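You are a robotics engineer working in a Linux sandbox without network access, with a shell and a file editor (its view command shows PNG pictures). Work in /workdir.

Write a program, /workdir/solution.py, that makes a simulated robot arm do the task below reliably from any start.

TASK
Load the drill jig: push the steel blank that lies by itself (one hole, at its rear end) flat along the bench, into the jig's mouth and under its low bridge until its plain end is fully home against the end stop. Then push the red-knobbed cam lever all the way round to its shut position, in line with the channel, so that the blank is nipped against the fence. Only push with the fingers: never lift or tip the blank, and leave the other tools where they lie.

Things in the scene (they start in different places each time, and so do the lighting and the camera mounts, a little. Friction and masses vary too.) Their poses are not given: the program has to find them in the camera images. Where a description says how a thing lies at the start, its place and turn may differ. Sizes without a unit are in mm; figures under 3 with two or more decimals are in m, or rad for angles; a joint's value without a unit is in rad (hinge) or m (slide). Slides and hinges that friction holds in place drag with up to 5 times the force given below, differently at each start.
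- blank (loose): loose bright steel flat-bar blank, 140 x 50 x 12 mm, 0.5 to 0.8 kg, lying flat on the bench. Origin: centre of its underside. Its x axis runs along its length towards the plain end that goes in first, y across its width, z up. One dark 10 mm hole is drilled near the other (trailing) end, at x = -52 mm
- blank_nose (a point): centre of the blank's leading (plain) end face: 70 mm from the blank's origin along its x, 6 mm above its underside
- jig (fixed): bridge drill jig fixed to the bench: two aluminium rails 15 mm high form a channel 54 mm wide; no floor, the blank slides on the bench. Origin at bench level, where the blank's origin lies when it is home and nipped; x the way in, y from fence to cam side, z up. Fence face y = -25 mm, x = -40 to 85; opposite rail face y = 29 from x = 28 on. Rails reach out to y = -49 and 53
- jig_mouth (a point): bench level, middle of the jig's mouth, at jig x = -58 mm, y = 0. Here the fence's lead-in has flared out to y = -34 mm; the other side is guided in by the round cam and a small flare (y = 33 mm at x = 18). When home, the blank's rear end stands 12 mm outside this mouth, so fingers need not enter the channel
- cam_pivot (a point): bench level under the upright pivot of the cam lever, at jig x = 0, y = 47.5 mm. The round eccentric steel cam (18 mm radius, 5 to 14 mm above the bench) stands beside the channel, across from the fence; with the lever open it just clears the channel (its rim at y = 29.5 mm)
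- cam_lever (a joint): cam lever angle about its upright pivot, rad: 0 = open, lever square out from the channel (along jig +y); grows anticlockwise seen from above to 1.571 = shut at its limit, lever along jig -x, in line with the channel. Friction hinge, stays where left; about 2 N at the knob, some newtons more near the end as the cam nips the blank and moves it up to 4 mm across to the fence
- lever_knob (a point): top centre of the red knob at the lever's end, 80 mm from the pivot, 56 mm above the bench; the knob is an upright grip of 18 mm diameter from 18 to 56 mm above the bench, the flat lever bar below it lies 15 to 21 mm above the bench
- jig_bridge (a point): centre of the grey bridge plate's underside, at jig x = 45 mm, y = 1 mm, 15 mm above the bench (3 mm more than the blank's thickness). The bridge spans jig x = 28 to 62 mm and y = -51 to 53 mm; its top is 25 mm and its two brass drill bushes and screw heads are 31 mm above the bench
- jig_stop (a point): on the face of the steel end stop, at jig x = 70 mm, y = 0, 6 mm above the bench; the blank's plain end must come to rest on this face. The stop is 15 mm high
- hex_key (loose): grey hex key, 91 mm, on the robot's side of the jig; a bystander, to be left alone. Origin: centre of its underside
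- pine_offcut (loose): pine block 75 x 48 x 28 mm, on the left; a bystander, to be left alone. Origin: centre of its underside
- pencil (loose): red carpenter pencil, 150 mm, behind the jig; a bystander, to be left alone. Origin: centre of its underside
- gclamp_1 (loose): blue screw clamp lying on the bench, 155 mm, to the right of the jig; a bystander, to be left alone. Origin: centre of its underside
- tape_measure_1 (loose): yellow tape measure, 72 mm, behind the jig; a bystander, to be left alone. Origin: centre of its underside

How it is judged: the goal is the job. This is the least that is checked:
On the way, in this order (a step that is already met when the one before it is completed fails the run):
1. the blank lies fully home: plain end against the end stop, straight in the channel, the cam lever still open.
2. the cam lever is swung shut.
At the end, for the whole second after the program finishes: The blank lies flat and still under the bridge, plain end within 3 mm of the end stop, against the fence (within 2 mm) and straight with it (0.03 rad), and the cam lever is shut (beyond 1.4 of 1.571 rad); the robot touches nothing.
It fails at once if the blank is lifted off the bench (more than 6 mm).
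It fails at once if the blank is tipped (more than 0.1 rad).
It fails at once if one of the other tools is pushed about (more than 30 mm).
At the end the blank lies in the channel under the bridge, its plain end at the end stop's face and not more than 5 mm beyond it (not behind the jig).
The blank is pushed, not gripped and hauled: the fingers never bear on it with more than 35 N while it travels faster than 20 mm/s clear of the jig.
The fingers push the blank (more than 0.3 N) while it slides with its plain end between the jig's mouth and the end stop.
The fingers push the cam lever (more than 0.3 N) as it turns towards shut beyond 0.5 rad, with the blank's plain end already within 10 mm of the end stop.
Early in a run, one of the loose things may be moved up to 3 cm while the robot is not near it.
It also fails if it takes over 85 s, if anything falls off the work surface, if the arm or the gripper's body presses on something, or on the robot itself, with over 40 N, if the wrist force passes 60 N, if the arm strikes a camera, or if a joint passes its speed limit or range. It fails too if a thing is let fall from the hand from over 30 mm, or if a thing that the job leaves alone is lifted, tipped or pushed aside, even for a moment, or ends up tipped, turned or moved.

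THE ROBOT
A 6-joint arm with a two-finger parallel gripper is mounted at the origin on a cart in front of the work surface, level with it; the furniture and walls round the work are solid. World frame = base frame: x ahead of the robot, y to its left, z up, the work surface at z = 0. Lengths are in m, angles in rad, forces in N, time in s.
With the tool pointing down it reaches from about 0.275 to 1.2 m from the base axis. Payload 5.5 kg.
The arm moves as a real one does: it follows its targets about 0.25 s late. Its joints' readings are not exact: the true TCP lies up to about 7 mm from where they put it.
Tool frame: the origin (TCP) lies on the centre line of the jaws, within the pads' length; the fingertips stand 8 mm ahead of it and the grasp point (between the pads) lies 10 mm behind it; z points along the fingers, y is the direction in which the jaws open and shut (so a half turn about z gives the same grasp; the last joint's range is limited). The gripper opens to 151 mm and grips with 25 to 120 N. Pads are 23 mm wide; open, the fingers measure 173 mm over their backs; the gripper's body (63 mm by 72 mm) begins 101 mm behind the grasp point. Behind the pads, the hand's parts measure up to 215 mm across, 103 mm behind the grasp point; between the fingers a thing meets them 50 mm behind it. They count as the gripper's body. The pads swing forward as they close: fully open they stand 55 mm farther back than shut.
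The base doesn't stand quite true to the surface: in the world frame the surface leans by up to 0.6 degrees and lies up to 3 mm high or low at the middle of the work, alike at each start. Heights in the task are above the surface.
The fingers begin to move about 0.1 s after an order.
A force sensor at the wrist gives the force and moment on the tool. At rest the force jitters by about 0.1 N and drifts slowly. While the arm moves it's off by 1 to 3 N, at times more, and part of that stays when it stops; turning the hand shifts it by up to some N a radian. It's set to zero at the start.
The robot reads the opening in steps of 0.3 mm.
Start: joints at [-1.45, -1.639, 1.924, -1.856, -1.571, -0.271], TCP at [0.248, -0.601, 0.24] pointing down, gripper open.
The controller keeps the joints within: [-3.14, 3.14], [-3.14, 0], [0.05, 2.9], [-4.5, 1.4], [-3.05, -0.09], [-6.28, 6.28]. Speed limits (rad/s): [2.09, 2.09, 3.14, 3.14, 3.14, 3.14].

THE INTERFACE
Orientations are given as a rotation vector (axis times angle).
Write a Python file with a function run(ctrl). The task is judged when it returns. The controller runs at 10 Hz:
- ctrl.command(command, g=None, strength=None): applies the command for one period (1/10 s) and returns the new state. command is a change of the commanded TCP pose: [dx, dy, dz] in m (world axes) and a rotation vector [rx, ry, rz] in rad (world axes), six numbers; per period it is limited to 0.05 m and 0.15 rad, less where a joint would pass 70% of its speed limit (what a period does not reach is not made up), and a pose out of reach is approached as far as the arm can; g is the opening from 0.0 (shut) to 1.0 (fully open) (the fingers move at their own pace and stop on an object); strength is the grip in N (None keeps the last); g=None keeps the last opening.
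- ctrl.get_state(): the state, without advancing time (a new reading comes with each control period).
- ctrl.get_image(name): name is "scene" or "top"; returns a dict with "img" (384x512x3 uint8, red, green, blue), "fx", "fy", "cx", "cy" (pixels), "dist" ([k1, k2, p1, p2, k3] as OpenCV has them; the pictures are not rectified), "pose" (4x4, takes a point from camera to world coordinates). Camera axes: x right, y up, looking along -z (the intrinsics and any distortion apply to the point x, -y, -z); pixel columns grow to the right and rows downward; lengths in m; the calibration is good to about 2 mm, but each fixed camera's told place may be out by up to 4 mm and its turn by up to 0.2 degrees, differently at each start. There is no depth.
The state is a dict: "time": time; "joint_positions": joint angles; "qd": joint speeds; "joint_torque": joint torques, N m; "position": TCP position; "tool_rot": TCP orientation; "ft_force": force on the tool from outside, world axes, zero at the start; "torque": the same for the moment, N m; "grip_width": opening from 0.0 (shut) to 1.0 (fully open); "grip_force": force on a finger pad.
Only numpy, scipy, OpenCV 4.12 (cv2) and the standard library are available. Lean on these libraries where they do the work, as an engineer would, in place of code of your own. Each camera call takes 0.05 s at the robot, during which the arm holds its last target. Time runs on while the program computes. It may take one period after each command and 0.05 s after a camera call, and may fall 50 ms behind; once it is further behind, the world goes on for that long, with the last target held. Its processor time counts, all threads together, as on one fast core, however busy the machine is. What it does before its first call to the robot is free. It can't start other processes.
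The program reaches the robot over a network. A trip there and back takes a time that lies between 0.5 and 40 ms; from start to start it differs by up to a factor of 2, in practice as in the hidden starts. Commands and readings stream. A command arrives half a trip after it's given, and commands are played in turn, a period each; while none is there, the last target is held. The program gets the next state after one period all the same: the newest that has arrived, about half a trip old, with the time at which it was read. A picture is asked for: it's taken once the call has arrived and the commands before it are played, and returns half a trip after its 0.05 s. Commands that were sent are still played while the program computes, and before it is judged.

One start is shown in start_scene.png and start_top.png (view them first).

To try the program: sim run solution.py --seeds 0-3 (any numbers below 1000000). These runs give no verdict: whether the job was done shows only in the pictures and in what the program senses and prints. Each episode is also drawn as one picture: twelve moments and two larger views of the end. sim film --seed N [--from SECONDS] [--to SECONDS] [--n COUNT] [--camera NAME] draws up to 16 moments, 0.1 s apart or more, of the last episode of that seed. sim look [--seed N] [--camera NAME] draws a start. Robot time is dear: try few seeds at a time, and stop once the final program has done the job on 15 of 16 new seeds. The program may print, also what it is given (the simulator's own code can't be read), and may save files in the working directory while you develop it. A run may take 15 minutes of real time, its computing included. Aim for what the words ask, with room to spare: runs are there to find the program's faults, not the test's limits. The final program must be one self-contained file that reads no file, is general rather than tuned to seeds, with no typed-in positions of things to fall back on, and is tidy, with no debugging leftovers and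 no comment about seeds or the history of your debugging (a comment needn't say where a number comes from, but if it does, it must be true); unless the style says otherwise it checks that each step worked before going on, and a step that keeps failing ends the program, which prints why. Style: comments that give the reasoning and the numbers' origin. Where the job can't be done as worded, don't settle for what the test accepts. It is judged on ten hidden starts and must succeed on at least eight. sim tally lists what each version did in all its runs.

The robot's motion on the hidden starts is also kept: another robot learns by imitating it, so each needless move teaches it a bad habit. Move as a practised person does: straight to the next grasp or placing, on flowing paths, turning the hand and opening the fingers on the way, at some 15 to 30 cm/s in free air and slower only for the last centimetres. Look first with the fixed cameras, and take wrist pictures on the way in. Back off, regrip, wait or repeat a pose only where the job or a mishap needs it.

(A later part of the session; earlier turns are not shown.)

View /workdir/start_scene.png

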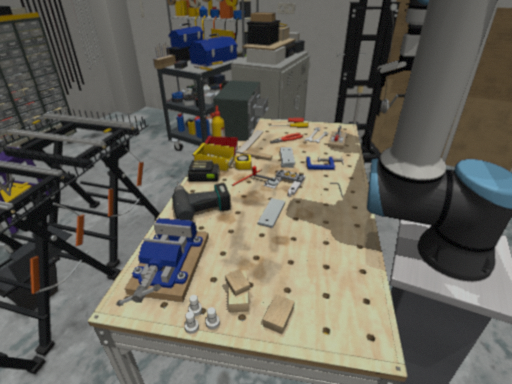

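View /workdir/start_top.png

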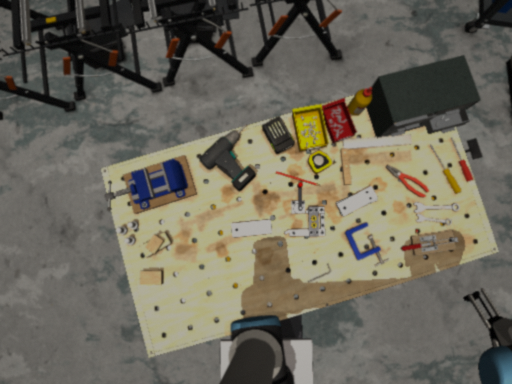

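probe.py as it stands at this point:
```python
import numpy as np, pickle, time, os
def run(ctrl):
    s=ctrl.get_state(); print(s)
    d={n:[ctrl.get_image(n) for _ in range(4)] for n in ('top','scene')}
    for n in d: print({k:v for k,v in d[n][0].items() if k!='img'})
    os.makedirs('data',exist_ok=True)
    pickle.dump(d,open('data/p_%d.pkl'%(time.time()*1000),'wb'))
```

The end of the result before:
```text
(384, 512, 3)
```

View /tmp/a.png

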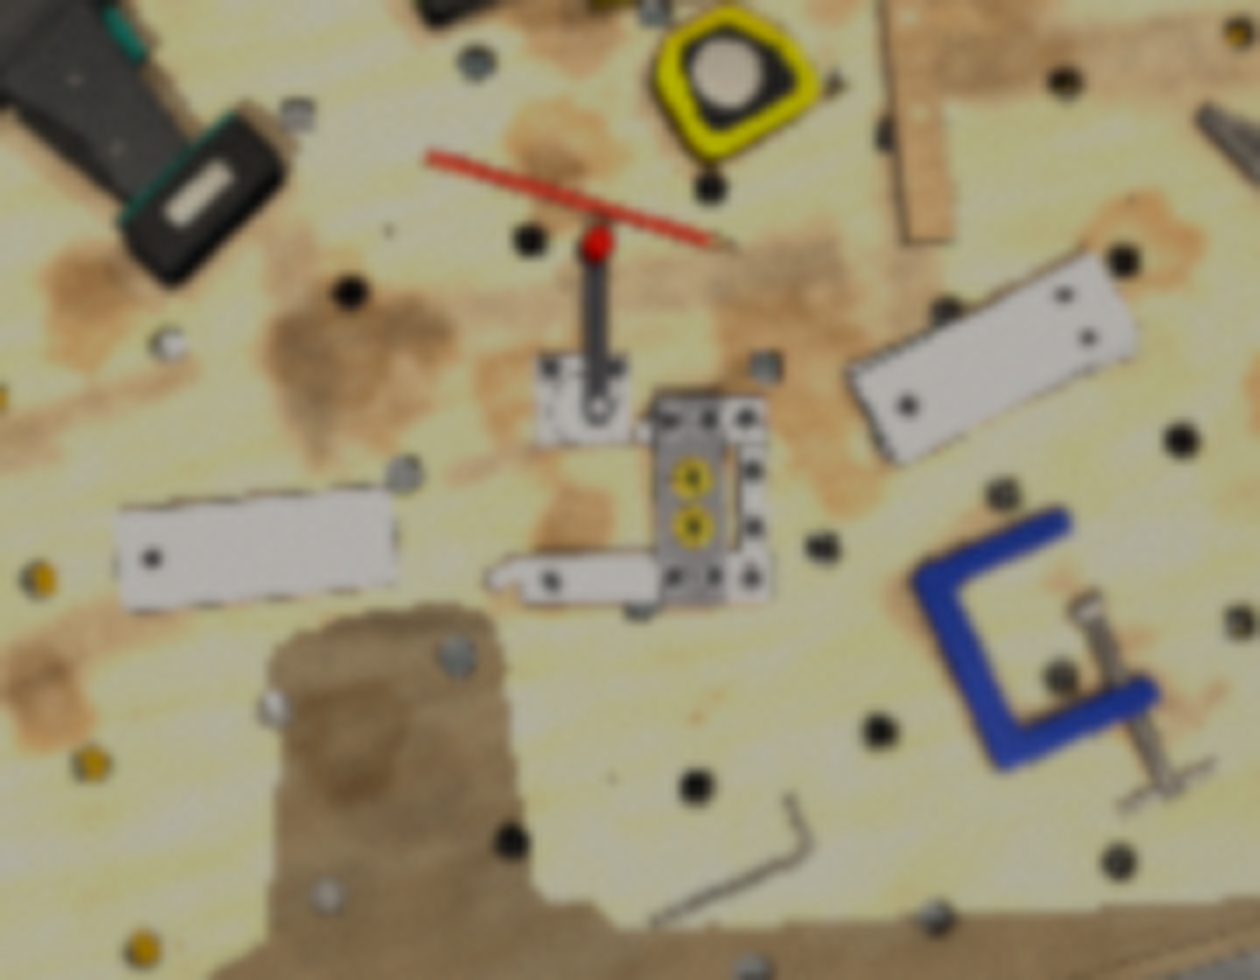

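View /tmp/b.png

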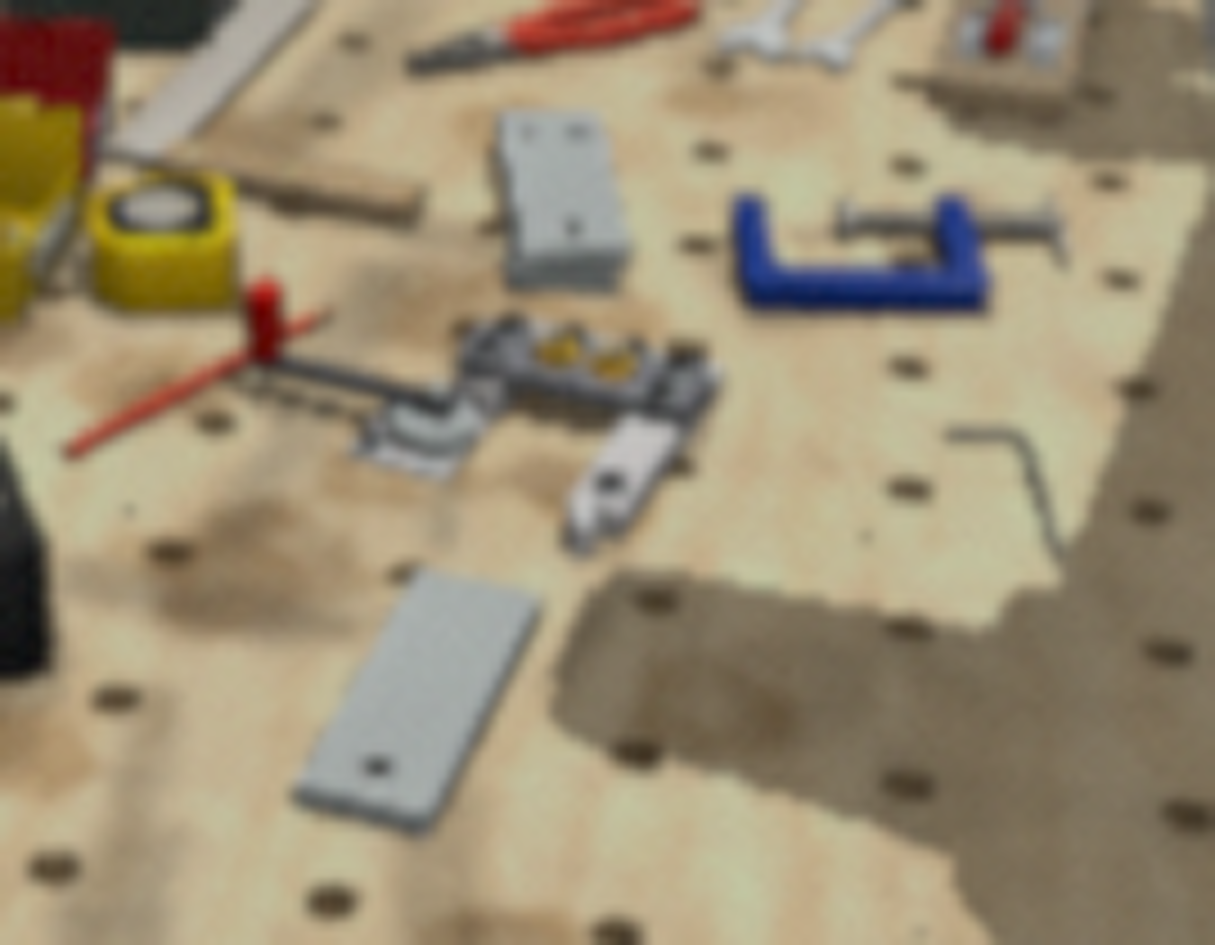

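```bash
cd /workdir; time sim look --seed 2 --camera top; ls -la pics; sim look --seed 2; sim look --seed 2 --camera foo
```

```text
picture: /workdir/pics/look_1.png
total 288
drwxr-xr-x 2 agent agent   4096 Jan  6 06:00 .
drwxr-xr-x 4 agent agent   4096 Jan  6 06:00 ..
-rw-r--r-- 1 agent agent 282900 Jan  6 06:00 look_1.png
picture: /workdir/pics/look_2.png

real	0m5.999s
user	0m0.025s
sys	0m0.017s
refused: cameras: scene, top
```

```bash
cd /workdir; mkdir -p looks; for s in $(seq 2 17); do p=$(sim look --seed $s --camera top | awk '{print $2}'); mv $p looks/top_$s.png; done
python3 -c "
import cv2,numpy as np
ims=[cv2.imread('looks/top_%d.png'%s) for s in range(2,18)]
print(ims[0].shape)
ims=[cv2.resize(a[120:340,150:420],None,fx=1.8,fy=1.8,interpolation=cv2.INTER_CUBIC) for a in ims]
cv2.imwrite('/tmp/a.png',np.vstack([np.hstack(ims[i*4:i*4+4]) for i in range(4)]))
"
```

View /tmp/a.png

```text
(384, 512, 3)
```

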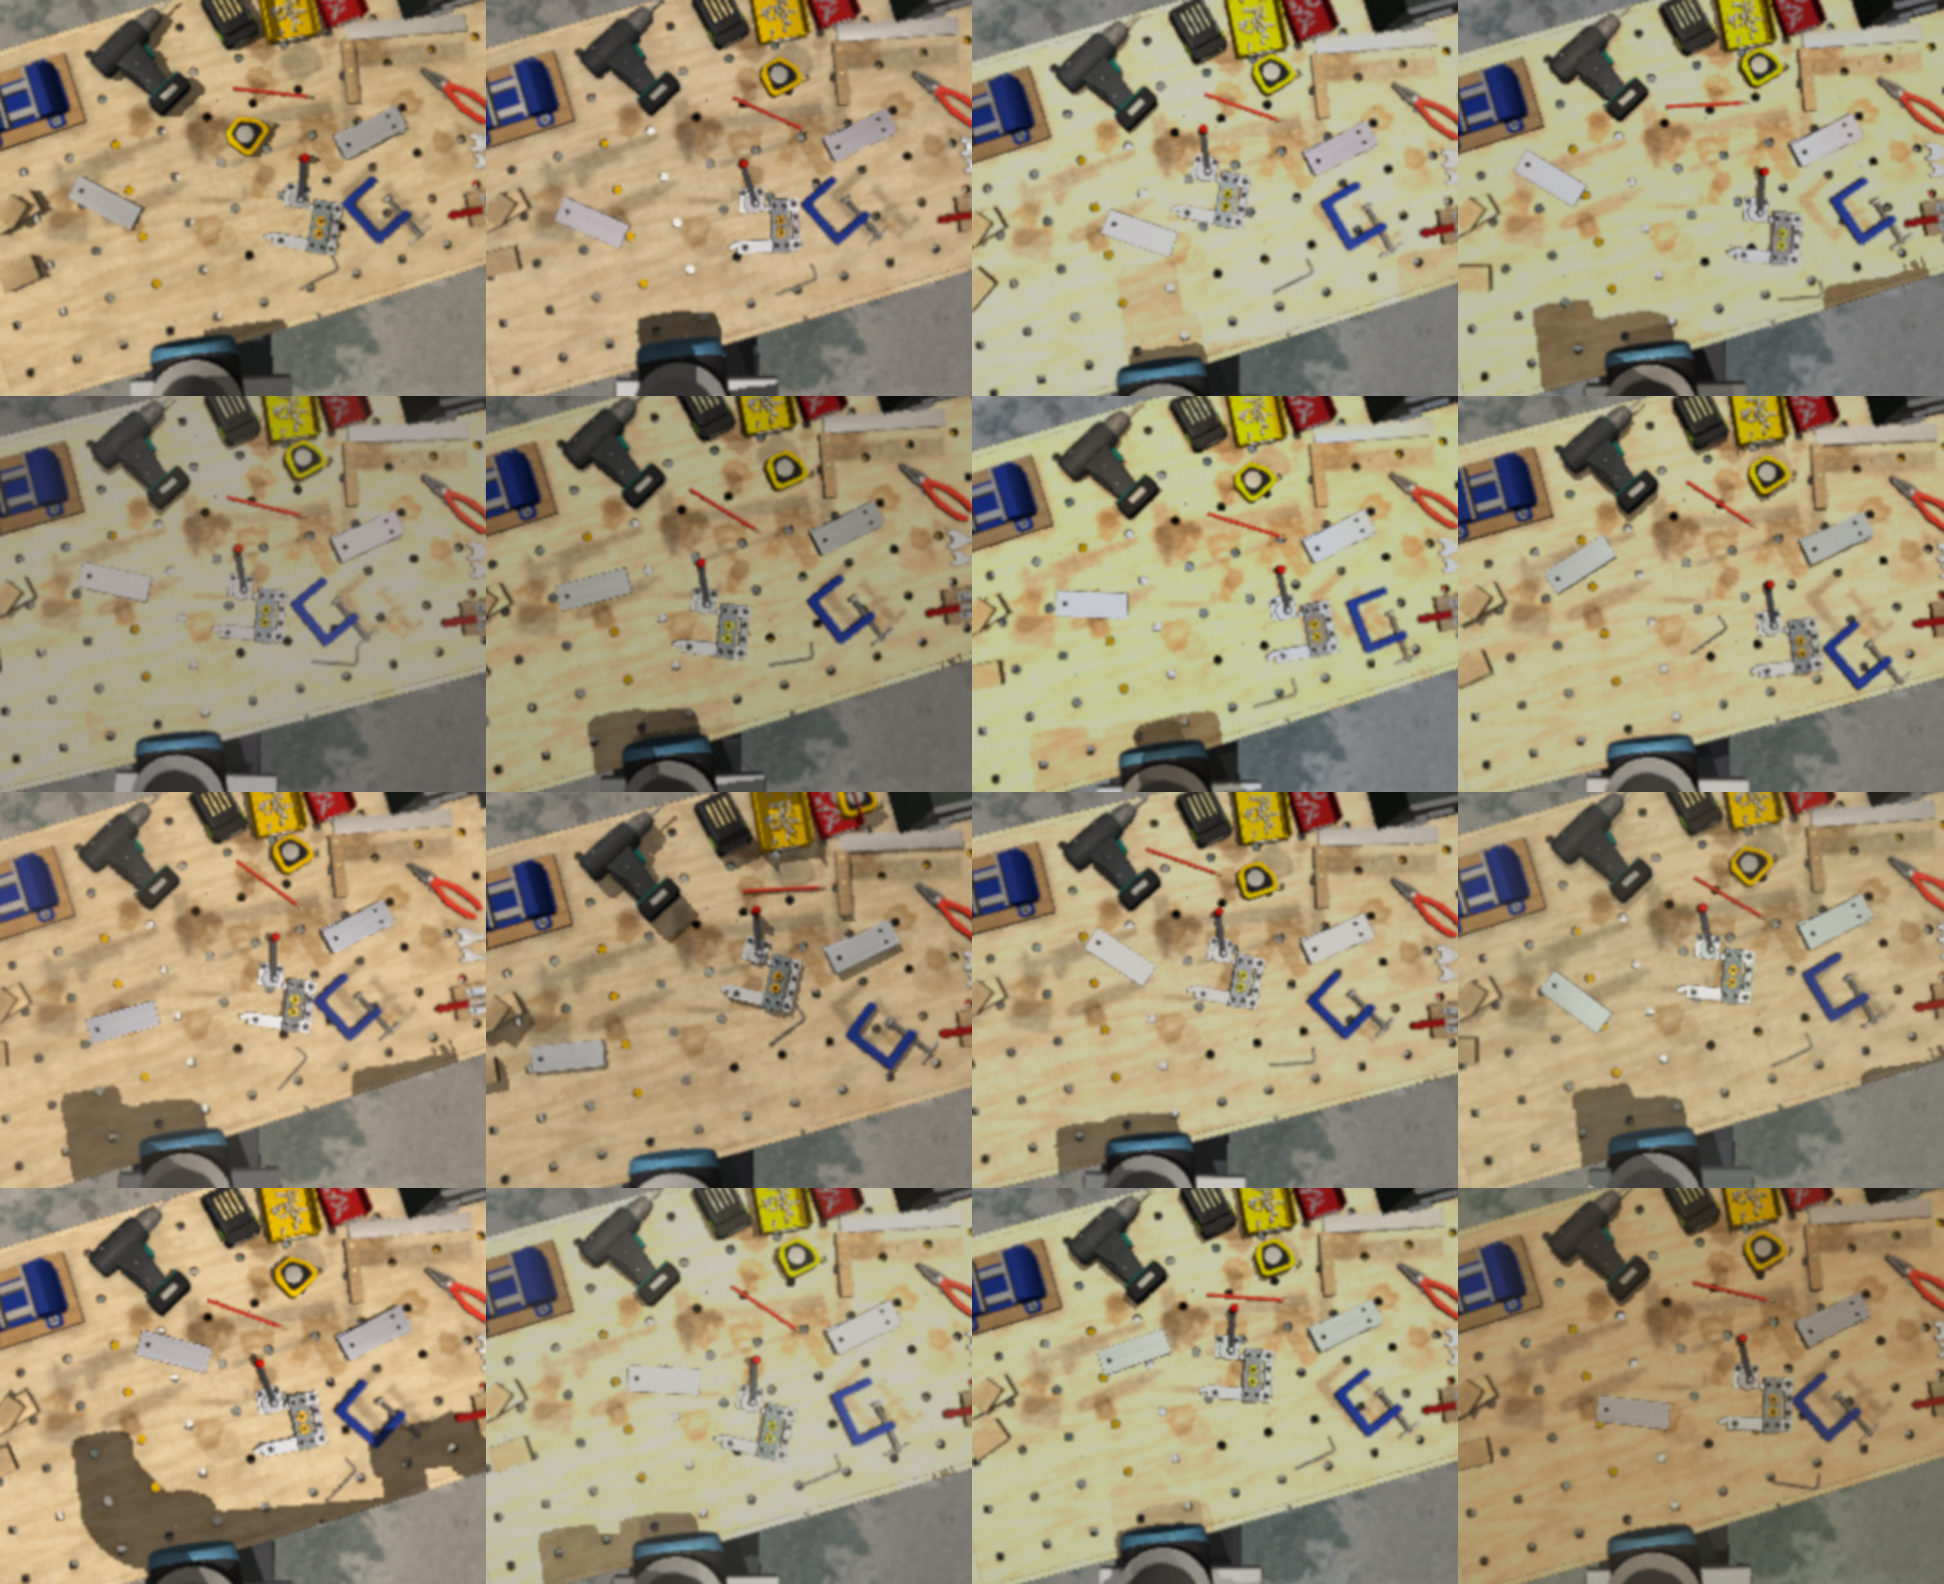

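```bash
cd /workdir; rm data/*; cat > probe.py <<'E'
import pickle, glob
def run(ctrl):
    d={n:ctrl.get_image(n) for n in ('top','scene')}
    import time
    f='data/p_%d.pkl'%(time.time()*1000)
    pickle.dump(d,open(f,'wb')); print(f)
E
sim run probe.py --seeds 0-17 > /tmp/o; grep -E "^seed|data/" /tmp/o | paste - - | while read a s r; do f=$(echo $r | awk '{print $NF}'); mv $f data/s${s%:}.pkl; done; ls data
for s in $(seq 18 49); do p=$(sim look --seed $s --camera top | awk '{print $2}'); mv $p looks/top_$s.png; done
python3 -c "
import cv2,numpy as np
ims=[cv2.imread('looks/top_%d.png'%s) for s in range(18,48)]
ims=[cv2.resize(a[140:320,140:400],None,fx=1.5,fy=1.5,interpolation=cv2.INTER_CUBIC) for a in ims]
cv2.imwrite('/tmp/a.png',np.vstack([np.hstack(ims[i*5:i*5+5]) for i in range(6)]))
"
```

View /tmp/a.png

```text
s0.pkl
s1.pkl
s10.pkl
s11.pkl
s12.pkl
s13.pkl
s14.pkl
s15.pkl
s16.pkl
s17.pkl
s2.pkl
s3.pkl
s4.pkl
s5.pkl
s6.pkl
s7.pkl
s8.pkl
s9.pkl
```

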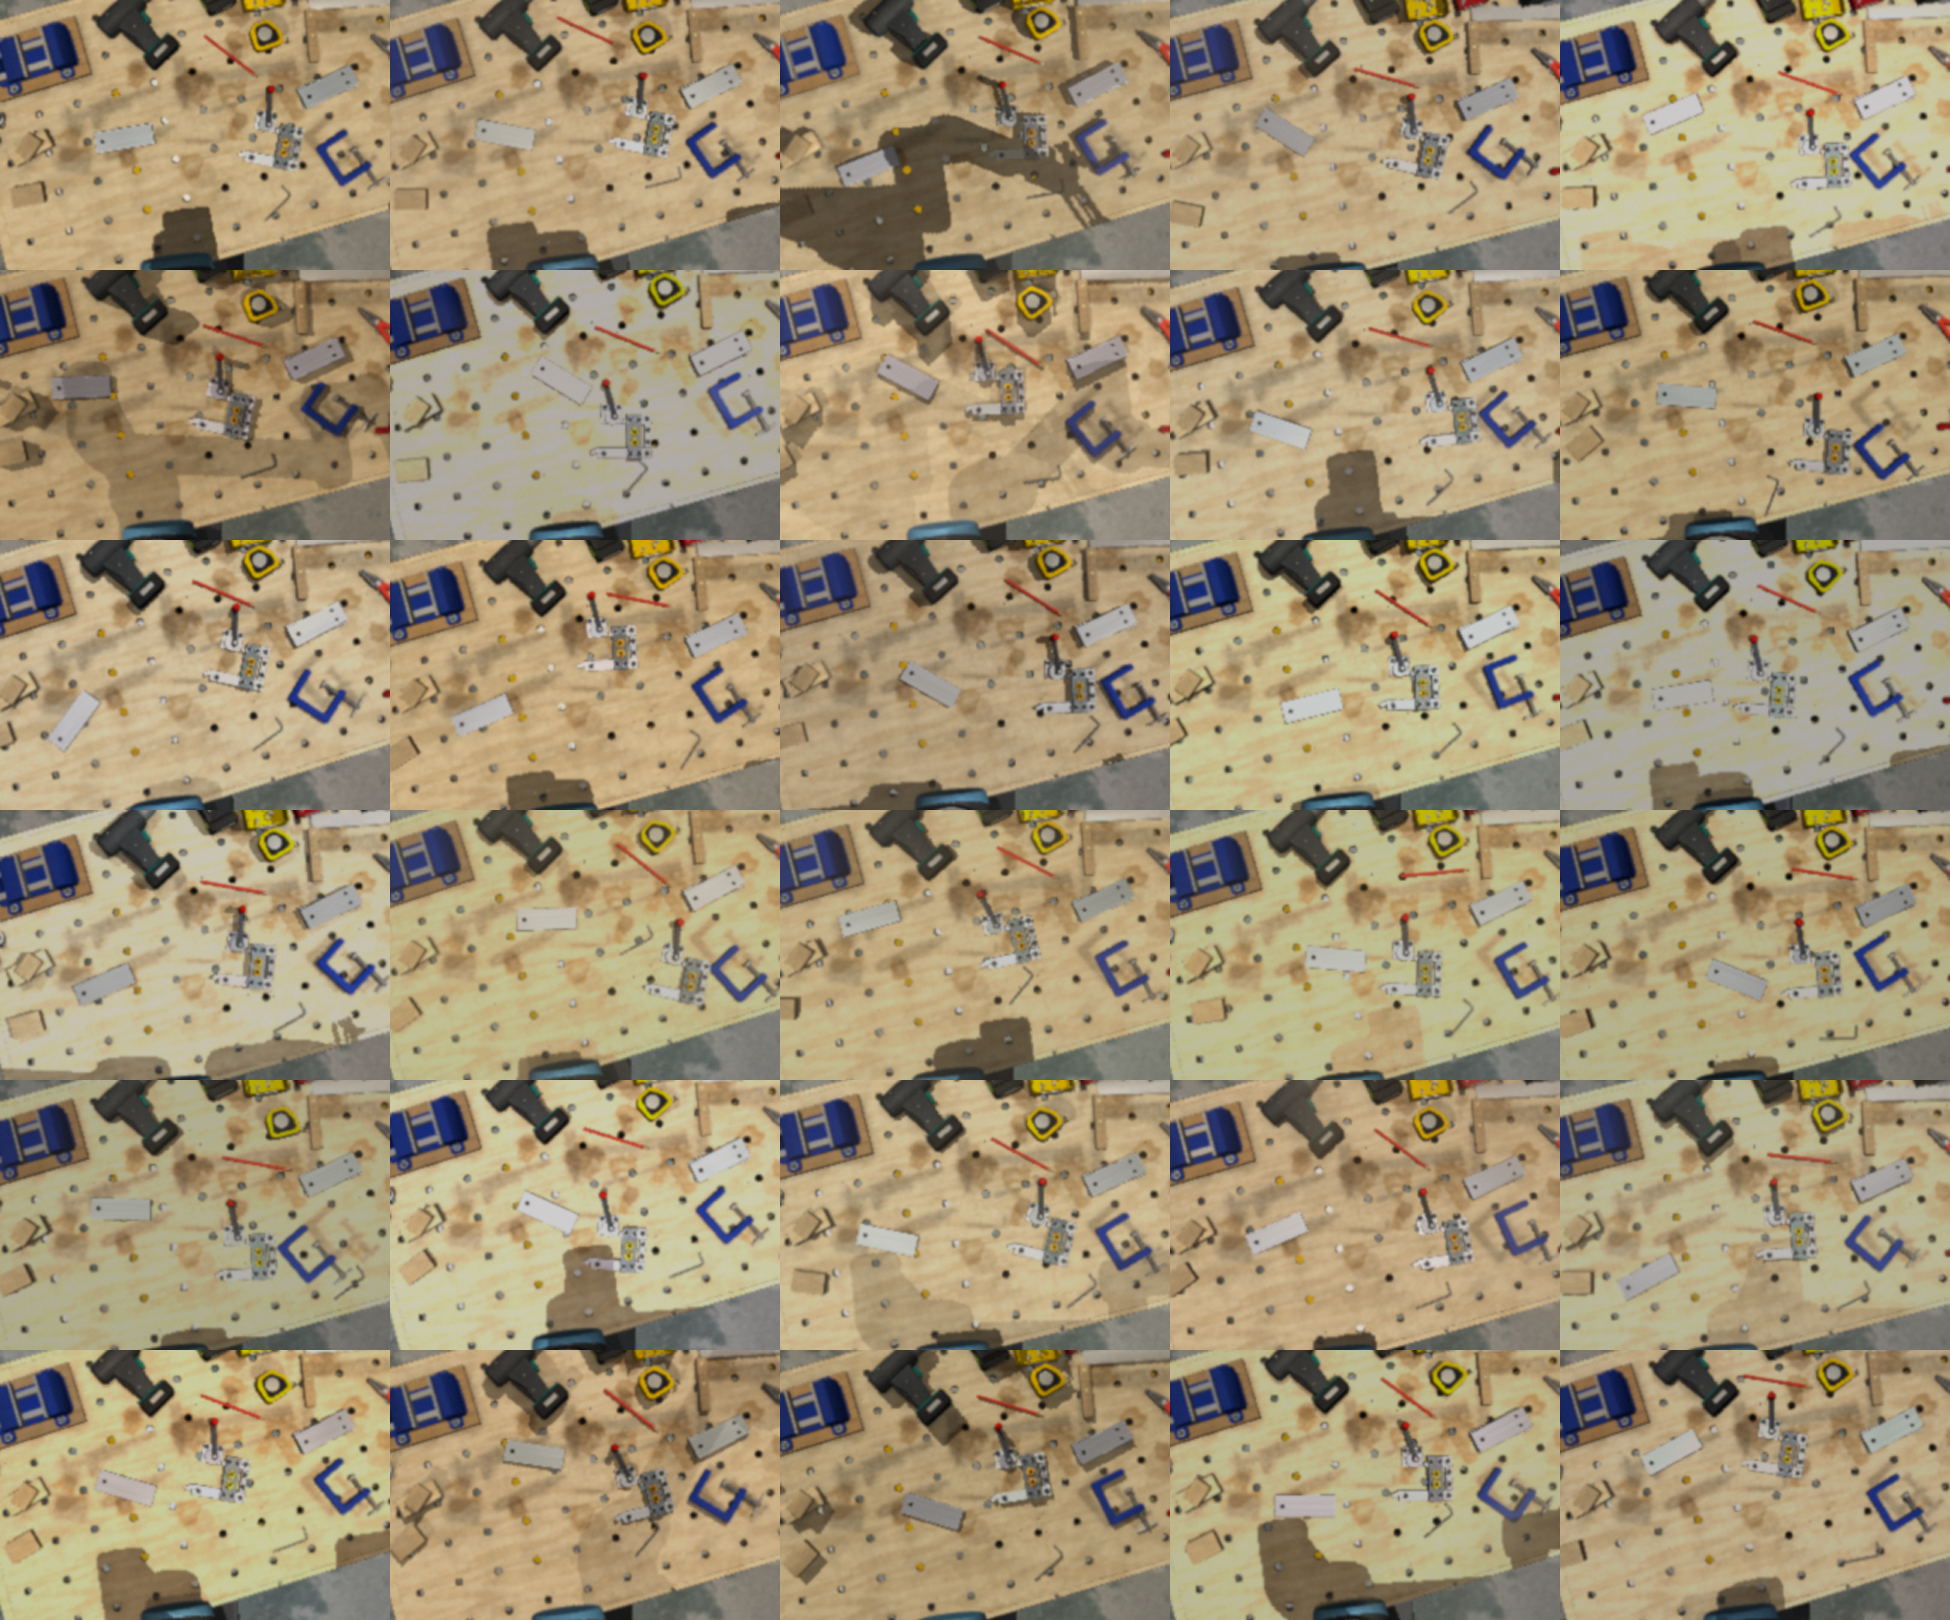

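```bash
cd /workdir; for s in 20 24 32 33; do p=$(sim look --seed $s --camera scene | awk '{print $2}'); mv $p looks/scene_$s.png; done
python3 -c "
import cv2,numpy as np
r=[]
for s in (20,24,32,33):
  a=cv2.imread('looks/top_%d.png'%s)[170:290,160:360]; b=cv2.imread('looks/scene_%d.png'%s)[150:270,180:380]
  r.append(np.hstack([cv2.resize(x,None,fx=4,fy=4,interpolation=cv2.INTER_CUBIC) for x in (a,b)]))
cv2.imwrite('/tmp/a.png',np.vstack(r))
"
```

View /tmp/a.png

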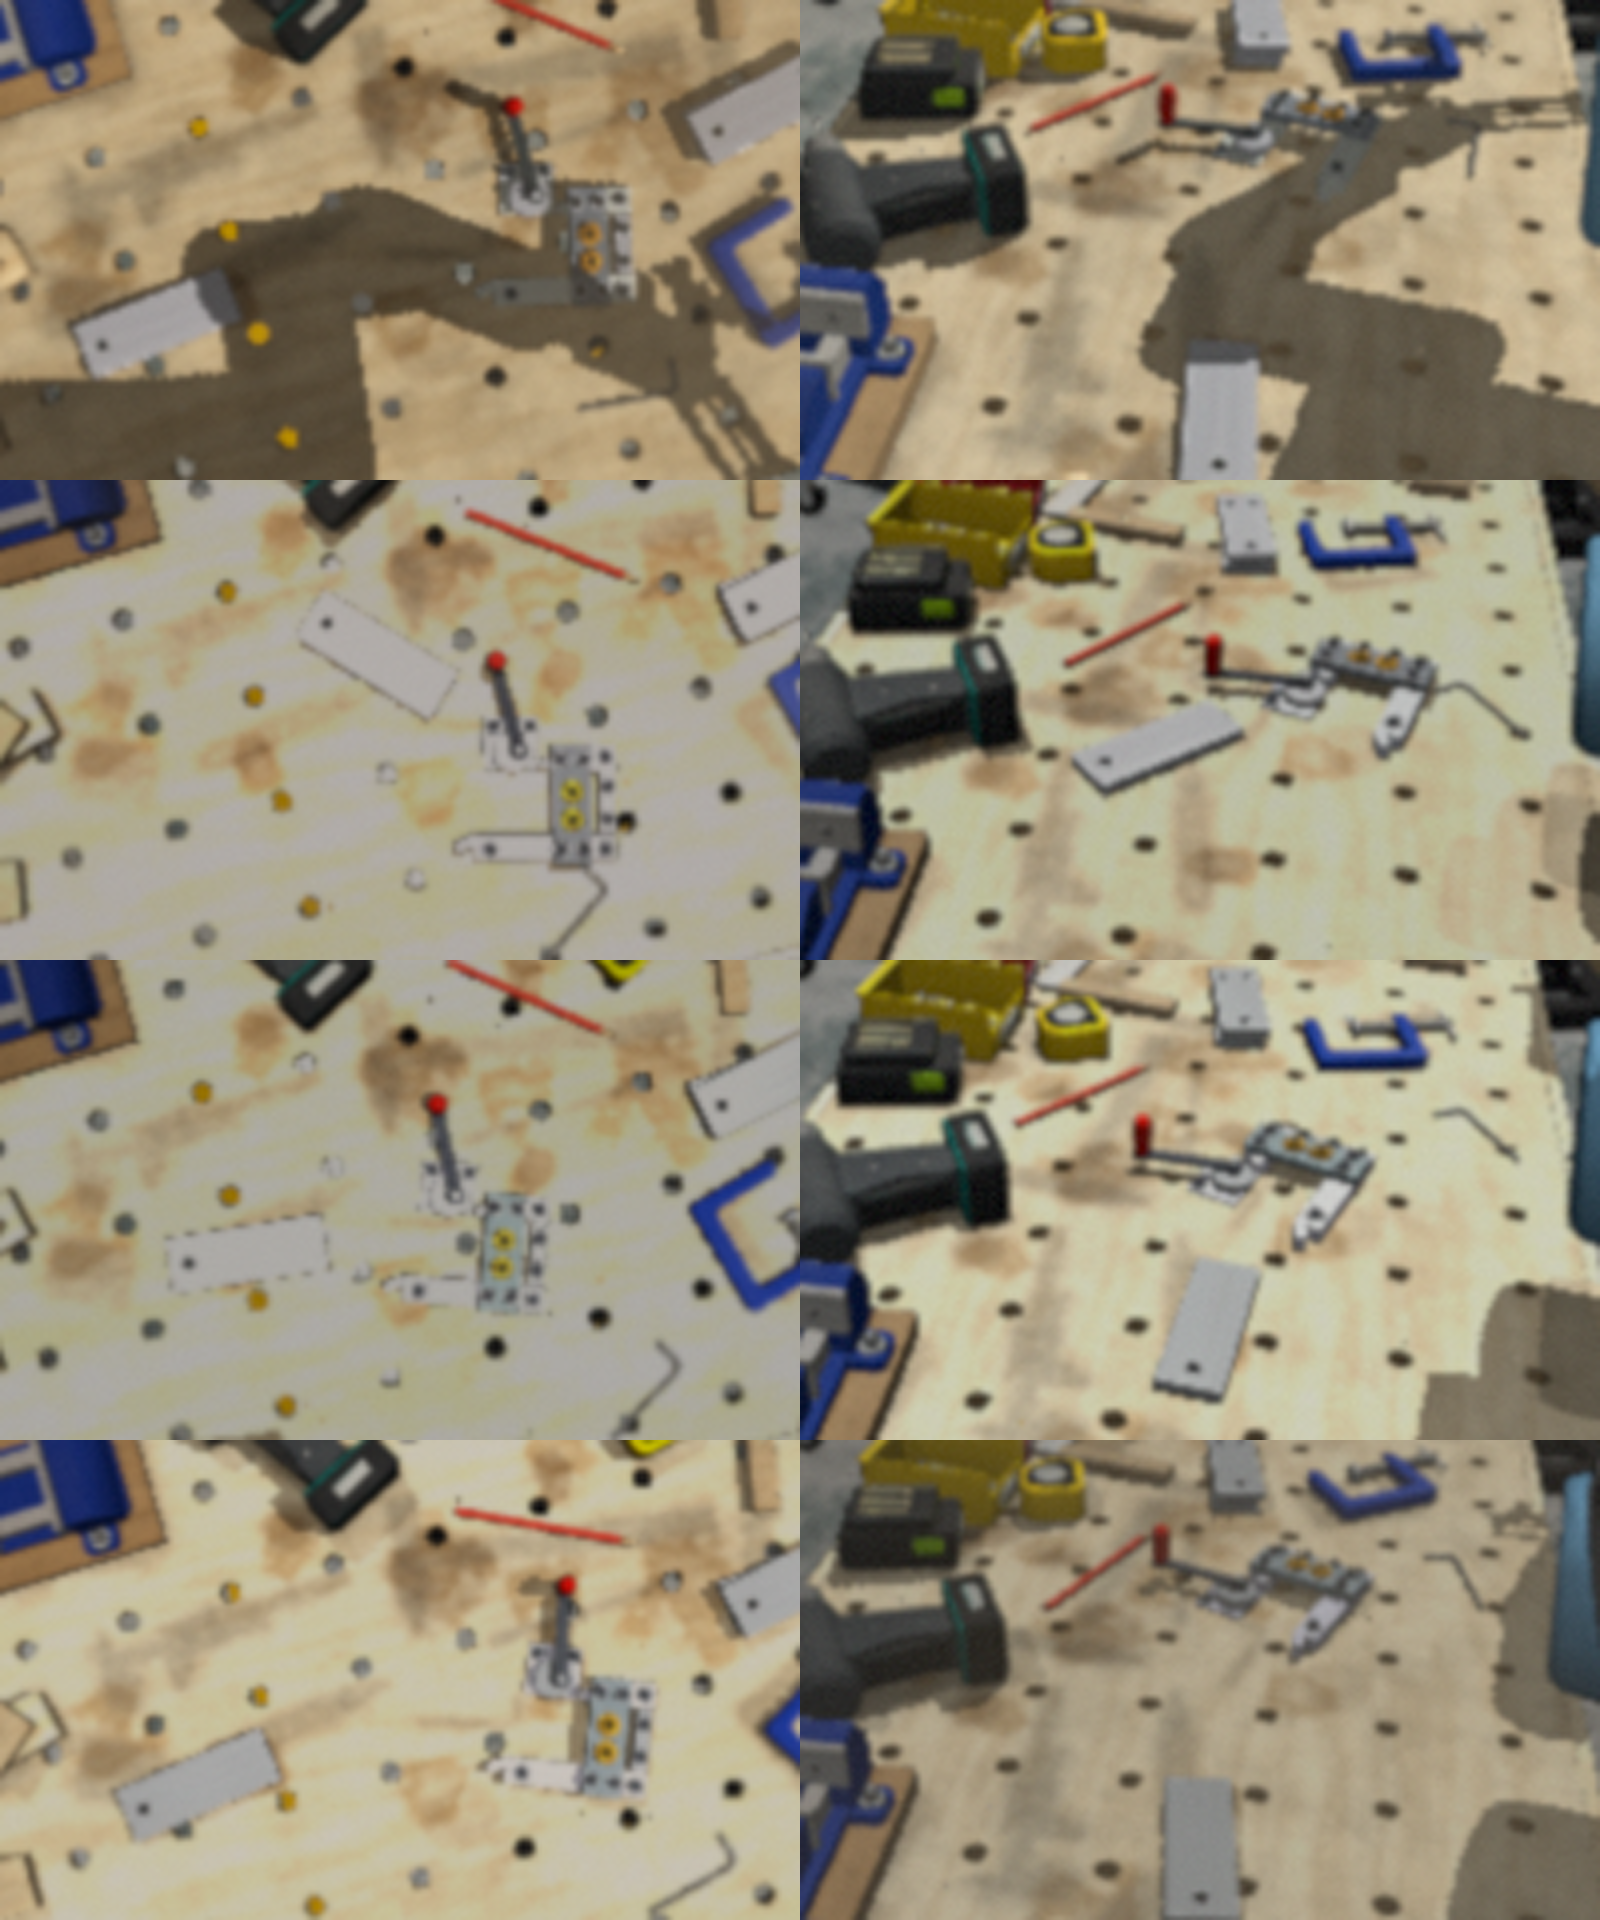

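```bash
cd /workdir; cat > v0.py <<'E'
import numpy as np, cv2, pickle, time
from scipy.optimize import minimize
from scipy.ndimage import map_coordinates
def proj(c,P):
    P=np.asarray(P,float); T=c['pose']; q=(P-T[:3,3])@T[:3,:3]
    x=q[...,0]/-q[...,2]; y=q[...,1]/q[...,2]; k=1+c['dist'][0]*(x*x+y*y)
    return np.stack([c['fx']*x*k+c['cx'],c['fy']*y*k+c['cy']],-1)
def place(p,P):
    P=np.array(P,float); c,s=np.cos(p[2]),np.sin(p[2]); Q=P.copy()
    Q[...,0]=p[0]+c*P[...,0]-s*P[...,1]; Q[...,1]=p[1]+s*P[...,0]+c*P[...,1]; return Q
def ortho(c,img,p,xs,ys,z):
    X,Y=np.meshgrid(xs,ys); uv=proj(c,place(p,np.stack([X,Y,X*0+z],-1))).astype(np.float32)
    return cv2.remap(img,uv[...,0],uv[...,1],cv2.INTER_CUBIC)
D=np.array([[45,12,31],[45,-12,31],[77.5,14,17],[77.5,-14,17],[75,41,17],[75,-37,17],[36,41,29],[54,41,29],[36,-37,29],[54,-37,29],[-25,-37,17],[-22,68,5]])/1e3
def dog(img):
    g=np.log(img.astype(np.float32).mean(2)+10)
    return cv2.GaussianBlur(g,(0,0),1.8)-cv2.GaussianBlur(g,(0,0),.6)
def jig(c):
    d=dog(c['img']); xs=np.arange(.2,.8,.002); ys=np.arange(-.4,.2,.002)
    X,Y=np.meshgrid(xs,ys); best=(-9,)
    o={z:np.clip(ortho(c,d,(0,0,0),xs,ys,z),-.1,.12) for z in set(D[:,2])}
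    for a in np.arange(-2.3,-.8,.04):
        Q=place((0,0,a),D); S=0
        for q in Q: S=S+np.roll(o[q[2]],(-round(q[1]/.002),-round(q[0]/.002)),(0,1))
        i=np.unravel_index(S.argmax(),S.shape)
        if S[i]>best[0]: best=(S[i],X[i],Y[i],a)
    f=lambda p:-map_coordinates(d,proj(c,place(p*[.001,.001,.02],D))[:,::-1].T,order=3).sum()
    x0=np.array(best[1:])/[.001,.001,.02]
    r=minimize(f,x0,method='Nelder-Mead',options=dict(initial_simplex=np.vstack([x0,x0+np.eye(3)]),xatol=.02))
    return r.x*[.001,.001,.02],best[0],-r.fun
if __name__=='__main__':
    acc={};J={}
    for s in range(18):
        c=pickle.load(open(f'data/s{s}.pkl','rb'))
        p,a,b=jig(c['top']); print(s,p.round(4),round(a,2),round(b,2)); J[s]=p
        xs=np.arange(-.08,.11,.0002); ys=np.arange(.09,-.07,-.0002)
        for z in (.015,.028): acc[z]=acc.get(z,0)+ortho(c['top'],c['top']['img'].astype(np.float32),p,xs,ys,z)/18
    pickle.dump(J,open('/tmp/J.pkl','wb'))
    out=[]
    for z in acc:
        a=np.clip(acc[z]*1.25,0,255).astype(np.uint8)[...,::-1].copy()
        for x in range(-80,110,10): 
            for y in range(-70,90,10): cv2.circle(a,((x+80)*5,(90-y)*5),4 if x==0 or y==0 else 2,(255,0,0),-1)
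        out.append(a)
    cv2.imwrite('/tmp/a.png',np.hstack(out))
E
python3 v0.py
```

View /tmp/a.png

```text
0 [ 0.4552 -0.2068 -1.8084] 1.44 3.25
1 [ 0.5489 -0.1008 -1.3406] 1.44 3.29
2 [ 0.4536 -0.1753 -1.7702] 1.44 3.13
3 [ 0.4473 -0.1252 -1.5232] 1.44 3.3
4 [ 0.5363 -0.0569 -1.7778] 1.44 3.48
5 [ 0.4358 -0.1849 -1.6734] 1.44 2.59
6 [ 0.468  -0.0849 -1.6253] 1.44 2.56
7 [ 0.4374 -0.0455 -1.7033] 1.44 3.34
8 [ 0.4342 -0.2284 -1.4215] 1.44 2.63
9 [ 0.4097 -0.2089 -1.4279] 1.44 2.9
10 [ 0.4804 -0.1466 -1.74  ] 1.37 2.42
11 [ 0.5575 -0.1192 -1.8025] 1.44 3.11
12 [ 0.5424 -0.0918 -1.7299] 1.44 2.79
13 [ 0.5301 -0.0799 -1.6841] 1.43 2.56
14 [ 0.4478 -0.1333 -1.3808] 1.43 2.91
15 [ 0.4358 -0.0988 -1.7921] 1.4 1.93
16 [ 0.5278 -0.1005 -1.6378] 1.44 3.42
17 [ 0.4609 -0.1585 -1.6343] 1.44 3.11
```

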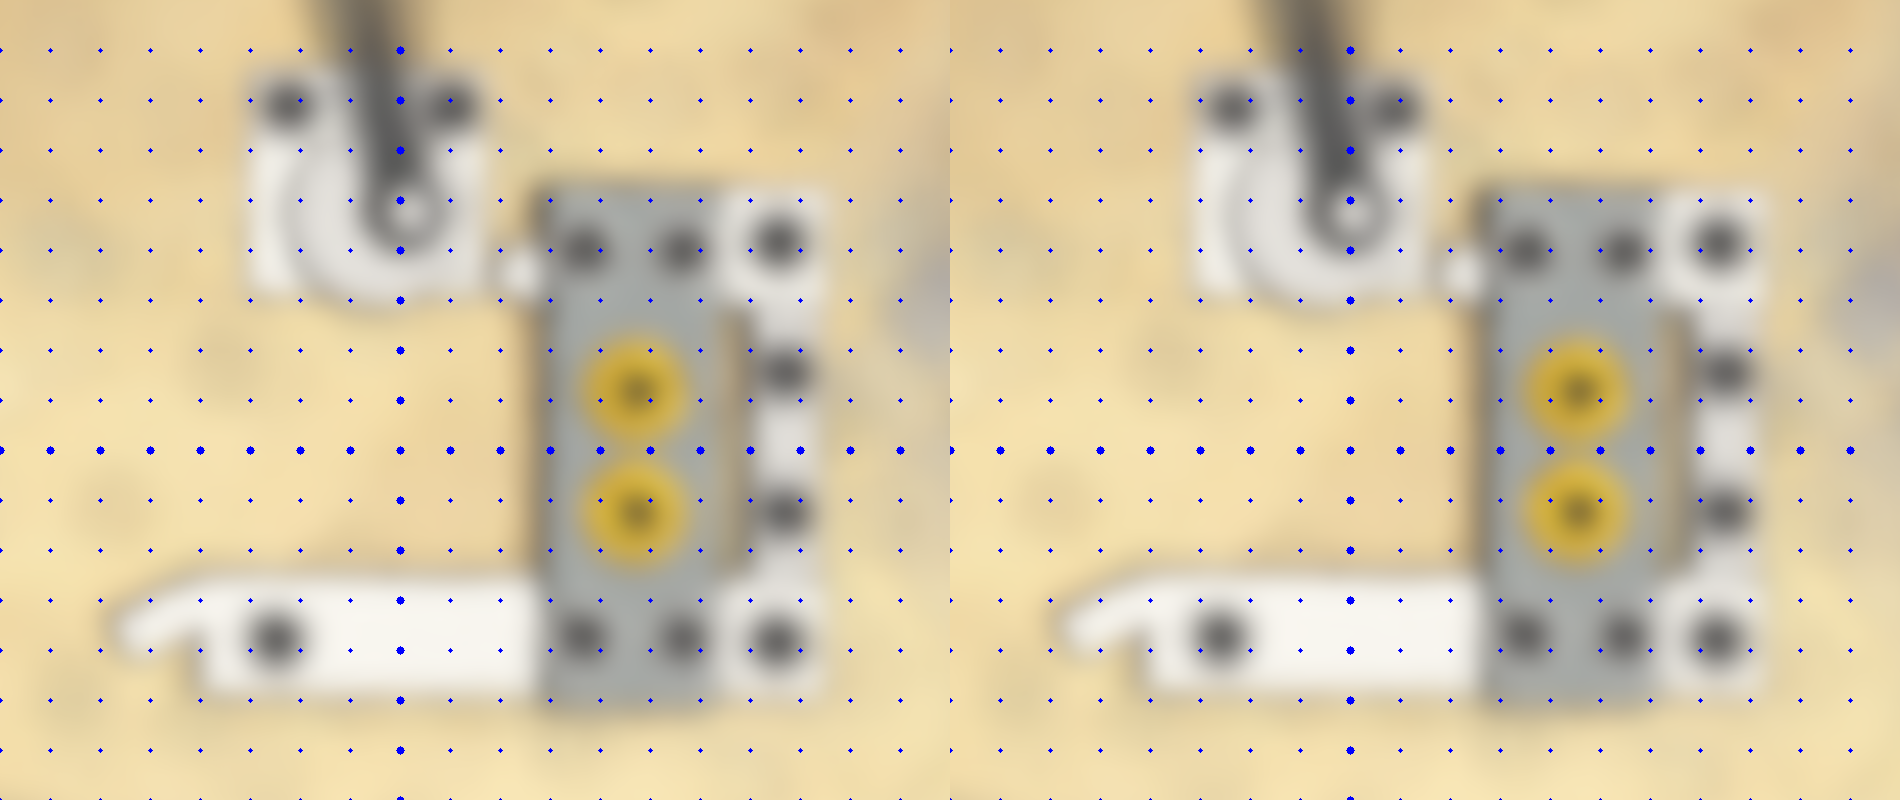

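```bash
cd /workdir; cat > v1.py <<'E'
from v0 import *
import v0
v0.D=np.array([[45,12,31],[45,-12,31],[77,16,18],[77,-12,18],[75,42,18],[75,-38,18],[35,40,29],[55,40,29],[35,-38,29],[55,-38,29],[-25,-38,18],[-22,69,6]])/1e3
def yel(img):
    f=img.astype(np.float32)+12
    return np.log((f[...,0]+f[...,1])/2/f[...,2])
def samp(im,uv): return map_coordinates(im,[uv[...,1],uv[...,0]],order=1,mode='nearest')
BOX=np.array([[x,y,z] for x in(-.07,.07) for y in(-.025,.025) for z in(0,.012)])
def outline(c,p):
    uv=proj(c,place(p,BOX)); h=cv2.convexHull(uv.astype(np.float32),returnPoints=False).ravel()
    P=[];N=[]
    for a,b in zip(h,np.roll(h,-1)):
        d=uv[b]-uv[a]; L=np.hypot(*d); n=int(L)
        if n<4: continue
        t=np.linspace(1.5/L,1-1.5/L,n)[:,None]; P.append(BOX[a]+t*(BOX[b]-BOX[a])); N+= [np.array([d[1],-d[0]])/L]*n
    return np.vstack(P),np.array(N)
def fitblank(c,p):
    Y=cv2.GaussianBlur(yel(c['img']),(0,0),.6)
    for it in range(2):
        P,N=outline(c,p); u=np.array([.001,.001,.015])
        def f(x):
            uv=proj(c,place(x*u,P)); return -np.tanh((samp(Y,uv+N)-samp(Y,uv-N))/.3).mean()
        x0=p/u; r=minimize(f,x0,method='Nelder-Mead',options=dict(initial_simplex=np.vstack([x0,x0+2*np.eye(3)]),xatol=.05,fatol=1e-4)); p=r.x*u
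    return p,-r.fun
def findblank(c,j):
    R=.004; xs=np.arange(-.62,.05,R); ys=np.arange(-.33,.33,R)
    O=np.clip(ortho(c,yel(c['img']),j,xs,ys,.008),0,.25)
    g=np.arange(-23,24)*R; X,Y=np.meshgrid(g,g); best=(-9,)
    for a in np.arange(-np.pi/2,np.pi/2,.1):
        u=X*np.cos(a)+Y*np.sin(a); v=-X*np.sin(a)+Y*np.cos(a); d=np.maximum(abs(u)-.07,abs(v)-.025)
        i=d<-.002; o=(d>.004)&(d<.016); K=(o/o.sum()-i/i.sum()).astype(np.float32)
        S=cv2.filter2D(O,-1,K); k=np.unravel_index(S.argmax(),S.shape)
        if S[k]>best[0]: best=(S[k],xs[k[1]],ys[k[0]],a)
    q=place(j,[best[1],best[2],0]); return np.array([q[0],q[1],j[2]+best[3]]),best[0]
def rel(j,p):
    d=place((0,0,-j[2]),[p[0]-j[0],p[1]-j[1],0]); return np.array([d[0],d[1],p[2]-j[2]])
if __name__=='__main__':
  acc=0
  for s in range(18):
    c=pickle.load(open(f'data/s{s}.pkl','rb'))
    j,_,_=jig(c['top']); t=time.time(); p,sc=findblank(c['scene'],j); t1=time.time(); p1,s1=fitblank(c['scene'],p); t2=time.time()
    p2,s2=fitblank(c['top'],p1)
    print(s,(rel(j,p2)*[1e3,1e3,57.3]).round(1),p2.round(3),((p1-p2)*[1e3,1e3,57.3]).round(1),np.round([sc,s1,s2,t1-t,t2-t1],3))
E
python3 v1.py
```

```text
0 [-425.2   16.5   33. ] [ 0.573  0.202 -1.237] [-6.8 -4.6 -0.1] [0.208 0.443 0.585 0.362 0.03 ]
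1 [-181.9  -81.9   -9.1] [ 0.429  0.059 -1.507] [ 4.7 -2.3 -0.3] [0.189 0.547 0.651 0.352 0.018]
2 [-379.1  -26.9  -16.8] [ 0.504  0.201 -2.067] [-4.2  4.  -0.3] [0.216 0.494 0.598 0.376 0.029]
3 [-322.9   26.6  -26.1] [ 0.46   0.199 -1.984] [ 4.1 -2.1 -0.5] [0.229 0.498 0.624 0.366 0.022]
4 [-108.1  -92.4   -8.8] [ 0.468  0.068 -1.935] [ 6.2 -8.5  0.7] [0.226 0.483 0.478 0.309 0.018]
5 [-417.9   79.1  -25.5] [ 0.559  0.222 -2.123] [ 7.3 -5.1  0.2] [0.213 0.469 0.563 0.332 0.027]
6 [-255.8   41.6   -8.6] [ 0.525  0.168 -1.78 ] [ 5.  -4.4  0.1] [0.216 0.474 0.411 0.355 0.032]
7 [-220.5   49.1   21.6] [ 0.516  0.166 -1.331] [-2.9 -1.9  0. ] [0.197 0.439 0.52  0.341 0.026]
8 [-375.2  124.8  -12.2] [ 0.503  0.161 -1.637] [ 7.  -4.9 -0.1] [0.187 0.511 0.64  0.369 0.035]
9 [-362.4  216.    25.7] [ 0.574  0.18  -0.983] [-6.8 -3.1 -0. ] [0.227 0.508 0.571 0.368 0.034]
10 [-282.6  -81.    24.2] [ 0.45   0.146 -1.323] [-0.2 -4.4  0. ] [0.213 0.517 0.624 0.385 0.035]
11 [-310.5 -234.1   19.8] [ 0.402  0.237 -1.46 ] [ 4.  -2.5  0.3] [0.213 0.478 0.511 0.38  0.033]
12 [-200.8    3.3  -22.7] [ 0.578  0.106 -2.13 ] [  0.5 -10.3   0.1] [0.204 0.447 0.527 0.37  0.026]
13 [-251.8  -80.   -30.4] [ 0.481  0.18  -2.221] [-2.5 -6.   0. ] [0.204 0.464 0.549 0.353 0.023]
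14 [-167.5  184.9  -26.4] [ 0.599  0.065 -1.848] [ 4.7 -4.9 -0.1] [0.215 0.477 0.614 0.38  0.031]
15 [-176.2   51.7    9.8] [ 0.526  0.061 -1.627] [-1.6 -5.1 -0.4] [0.208 0.448 0.336 0.386 0.024]
16 [-190.3   31.7   23.3] [ 0.573  0.087 -1.236] [ 2.3  4.7 -0.1] [0.198 0.468 0.434 0.391 0.032]
17 [-221.2  -25.8   -4.1] [ 0.45   0.064 -1.708] [ 8.  -4.2  0.5] [0.176 0.541 0.63  0.387 0.03 ]
```

```bash
cd /workdir; (cat v0.py | sed '/^if __name__/,$d'; sed '/^if __name__/,$d; /^from v0/d; /^import v0/d; s/^v0.D/D/' v1.py) > lib0.py
cat lib0.py > ex1.py; cat >> ex1.py <<'E'
from scipy.spatial.transform import Rotation as Ro
def run(ctrl):
    L=[];I=[]
    st=ctrl.get_state(); R=Ro.from_rotvec(st['tool_rot']).as_matrix()
    cur=np.array([*st['position'],np.arctan2(R[1,0],R[0,0])])
    def pic(tag):
        d={n:ctrl.get_image(n) for n in('top','scene')}; d['tag']=tag; d['st']=ctrl.get_state(); d['cur']=cur.copy(); I.append(d); return d
    def step(t,g=None):
        d=t-cur; s=ctrl.command([*d[:3],0,0,d[3]],g=g); cur[:]=t; L.append((cur.copy(),s)); return s
    def go(t,v=.25,g=None):
        t=np.array(t,float); a=cur.copy(); n=int(max(np.linalg.norm((t-a)[:3])/v*15,abs(t-a)[3]*15,3))
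        for i in range(1,n+1):
            u=i/n; step(a+(t-a)*(3*u*u-2*u**3),g)
    def wait(n):
        for i in range(n): s=step(cur.copy())
        return s
    def touch():
        f0=wait(5)['ft_force']
        for i in range(60):
            s=step(cur-[0,0,.001,0])
            if s['ft_force'][2]-f0[2]>3: break
        print('touch',s['time'],s['position'].round(4),cur.round(4),s['grip_width']*151,(s['ft_force']-f0).round(1)); z=s['position'][2]
        step(cur+[0,0,.008,0]); wait(2); return z
    c=pic('start'); j,_,_=jig(c['top']); p,_=findblank(c['scene'],j); ps,_=fitblank(c['scene'],p); pt,_=fitblank(c['top'],ps); b=(ps+pt)/2
    print(j,ps,pt)
    def at(p,x,y,z,da=0): q=place(p,[x,y,z]); return np.array([*q,p[2]+da])
    go(at(j,-.13,0,.14),g=24/151); go(at(j,-.13,0,.027)); touch(); pic('mouth')
    go(at(j,-.13,0,.03),g=90/151); wait(8); go(at(j,-.13,0,.015)); touch(); pic('wide')
    go(at(j,-.13,0,.05),g=24/151); go(at(j,-.13,-.13,.03));  touch()
    go(at(j,-.13,-.13,.06)); go(at(b,-.1,0,.06)); pic('hover'); go(at(b,-.1,0,.027)); z=touch(); go(at(b,-.1,0,z+.004)); 
    d=pic('pre'); ps,_=fitblank(d['scene'],ps); print('pre',ps)
    for i in range(10): step(at(b,-.1+.003*(i+1),0,z+.004))
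    wait(4); d=pic('contact'); ps,sc=fitblank(d['scene'],ps); print('c',ps,sc)
    h=cur[[0,1,3]].copy()
    for k,Ld in((1/.2,.05),(1/.12,.05),(-1/.085,.05)):
        h=cur[[0,1,3]].copy(); q=place(h,[.0815+Ld,0,0]); q[2]=h[2]; r=rel(h,ps)
        for i in range(9):
            q=q+[.005*np.cos(q[2]+k*.0025),.005*np.sin(q[2]+k*.0025),k*.005]; step(at(q,-.0815-Ld,0,z+.004))
        s=wait(5); d=pic('arc'); h=cur[[0,1,3]]; e=place(h,[r[0],r[1],0]); e[2]=h[2]+r[2]
        ps,sc=fitblank(d['scene'],e); print(k,r.round(4),rel(h,ps).round(4),sc)
    go(cur+[0,0,.09,0]); go(at(j,.03,.1275,.1)); pic('lever'); go(at(j,-.08,.07,.1,1.57));wait(4); pic('lever2')
    pickle.dump((L,I),open('data/ex1.pkl','wb'))
E
sim run ex1.py --seeds 3
```

```text
seed 3: stopped at 15.40 s: the force at the wrist passed 60 N (15.4 s, 0.44 s of it while the program computed)
  peaks (forces smoothed over 0.04 s; joint_speed as a share of its limit): {'wrist_N': 62.33, 'joint_speed': 0.32}
  printed:
    [ 0.44752105 -0.12516048 -1.52804528] [ 0.46445005  0.19653102 -1.99232764] [ 0.4603299   0.19858498 -1.98353863]
    touch 7.1667 [0.442  0.0047 0.0126] [ 0.442   0.0047  0.01   -1.528 ] 24.025822281167112 [-1.8  1.   9. ]
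    touch 11.3 [ 4.42e-01  4.70e-03 -4.00e-04] [ 0.442   0.0047 -0.003  -1.528 ] 89.95714854111407 [-1.7  0.6  6.3]
    touch 15.3333 [ 0.3125 -0.001   0.0122] [ 3.121e-01 -8.000e-04  9.000e-03 -1.528e+00] 24.025822281167112 [-17.2  13.5  42.6]
seed 3 drawn, picture: /workdir/pics/film_21_3.png
1 run
```

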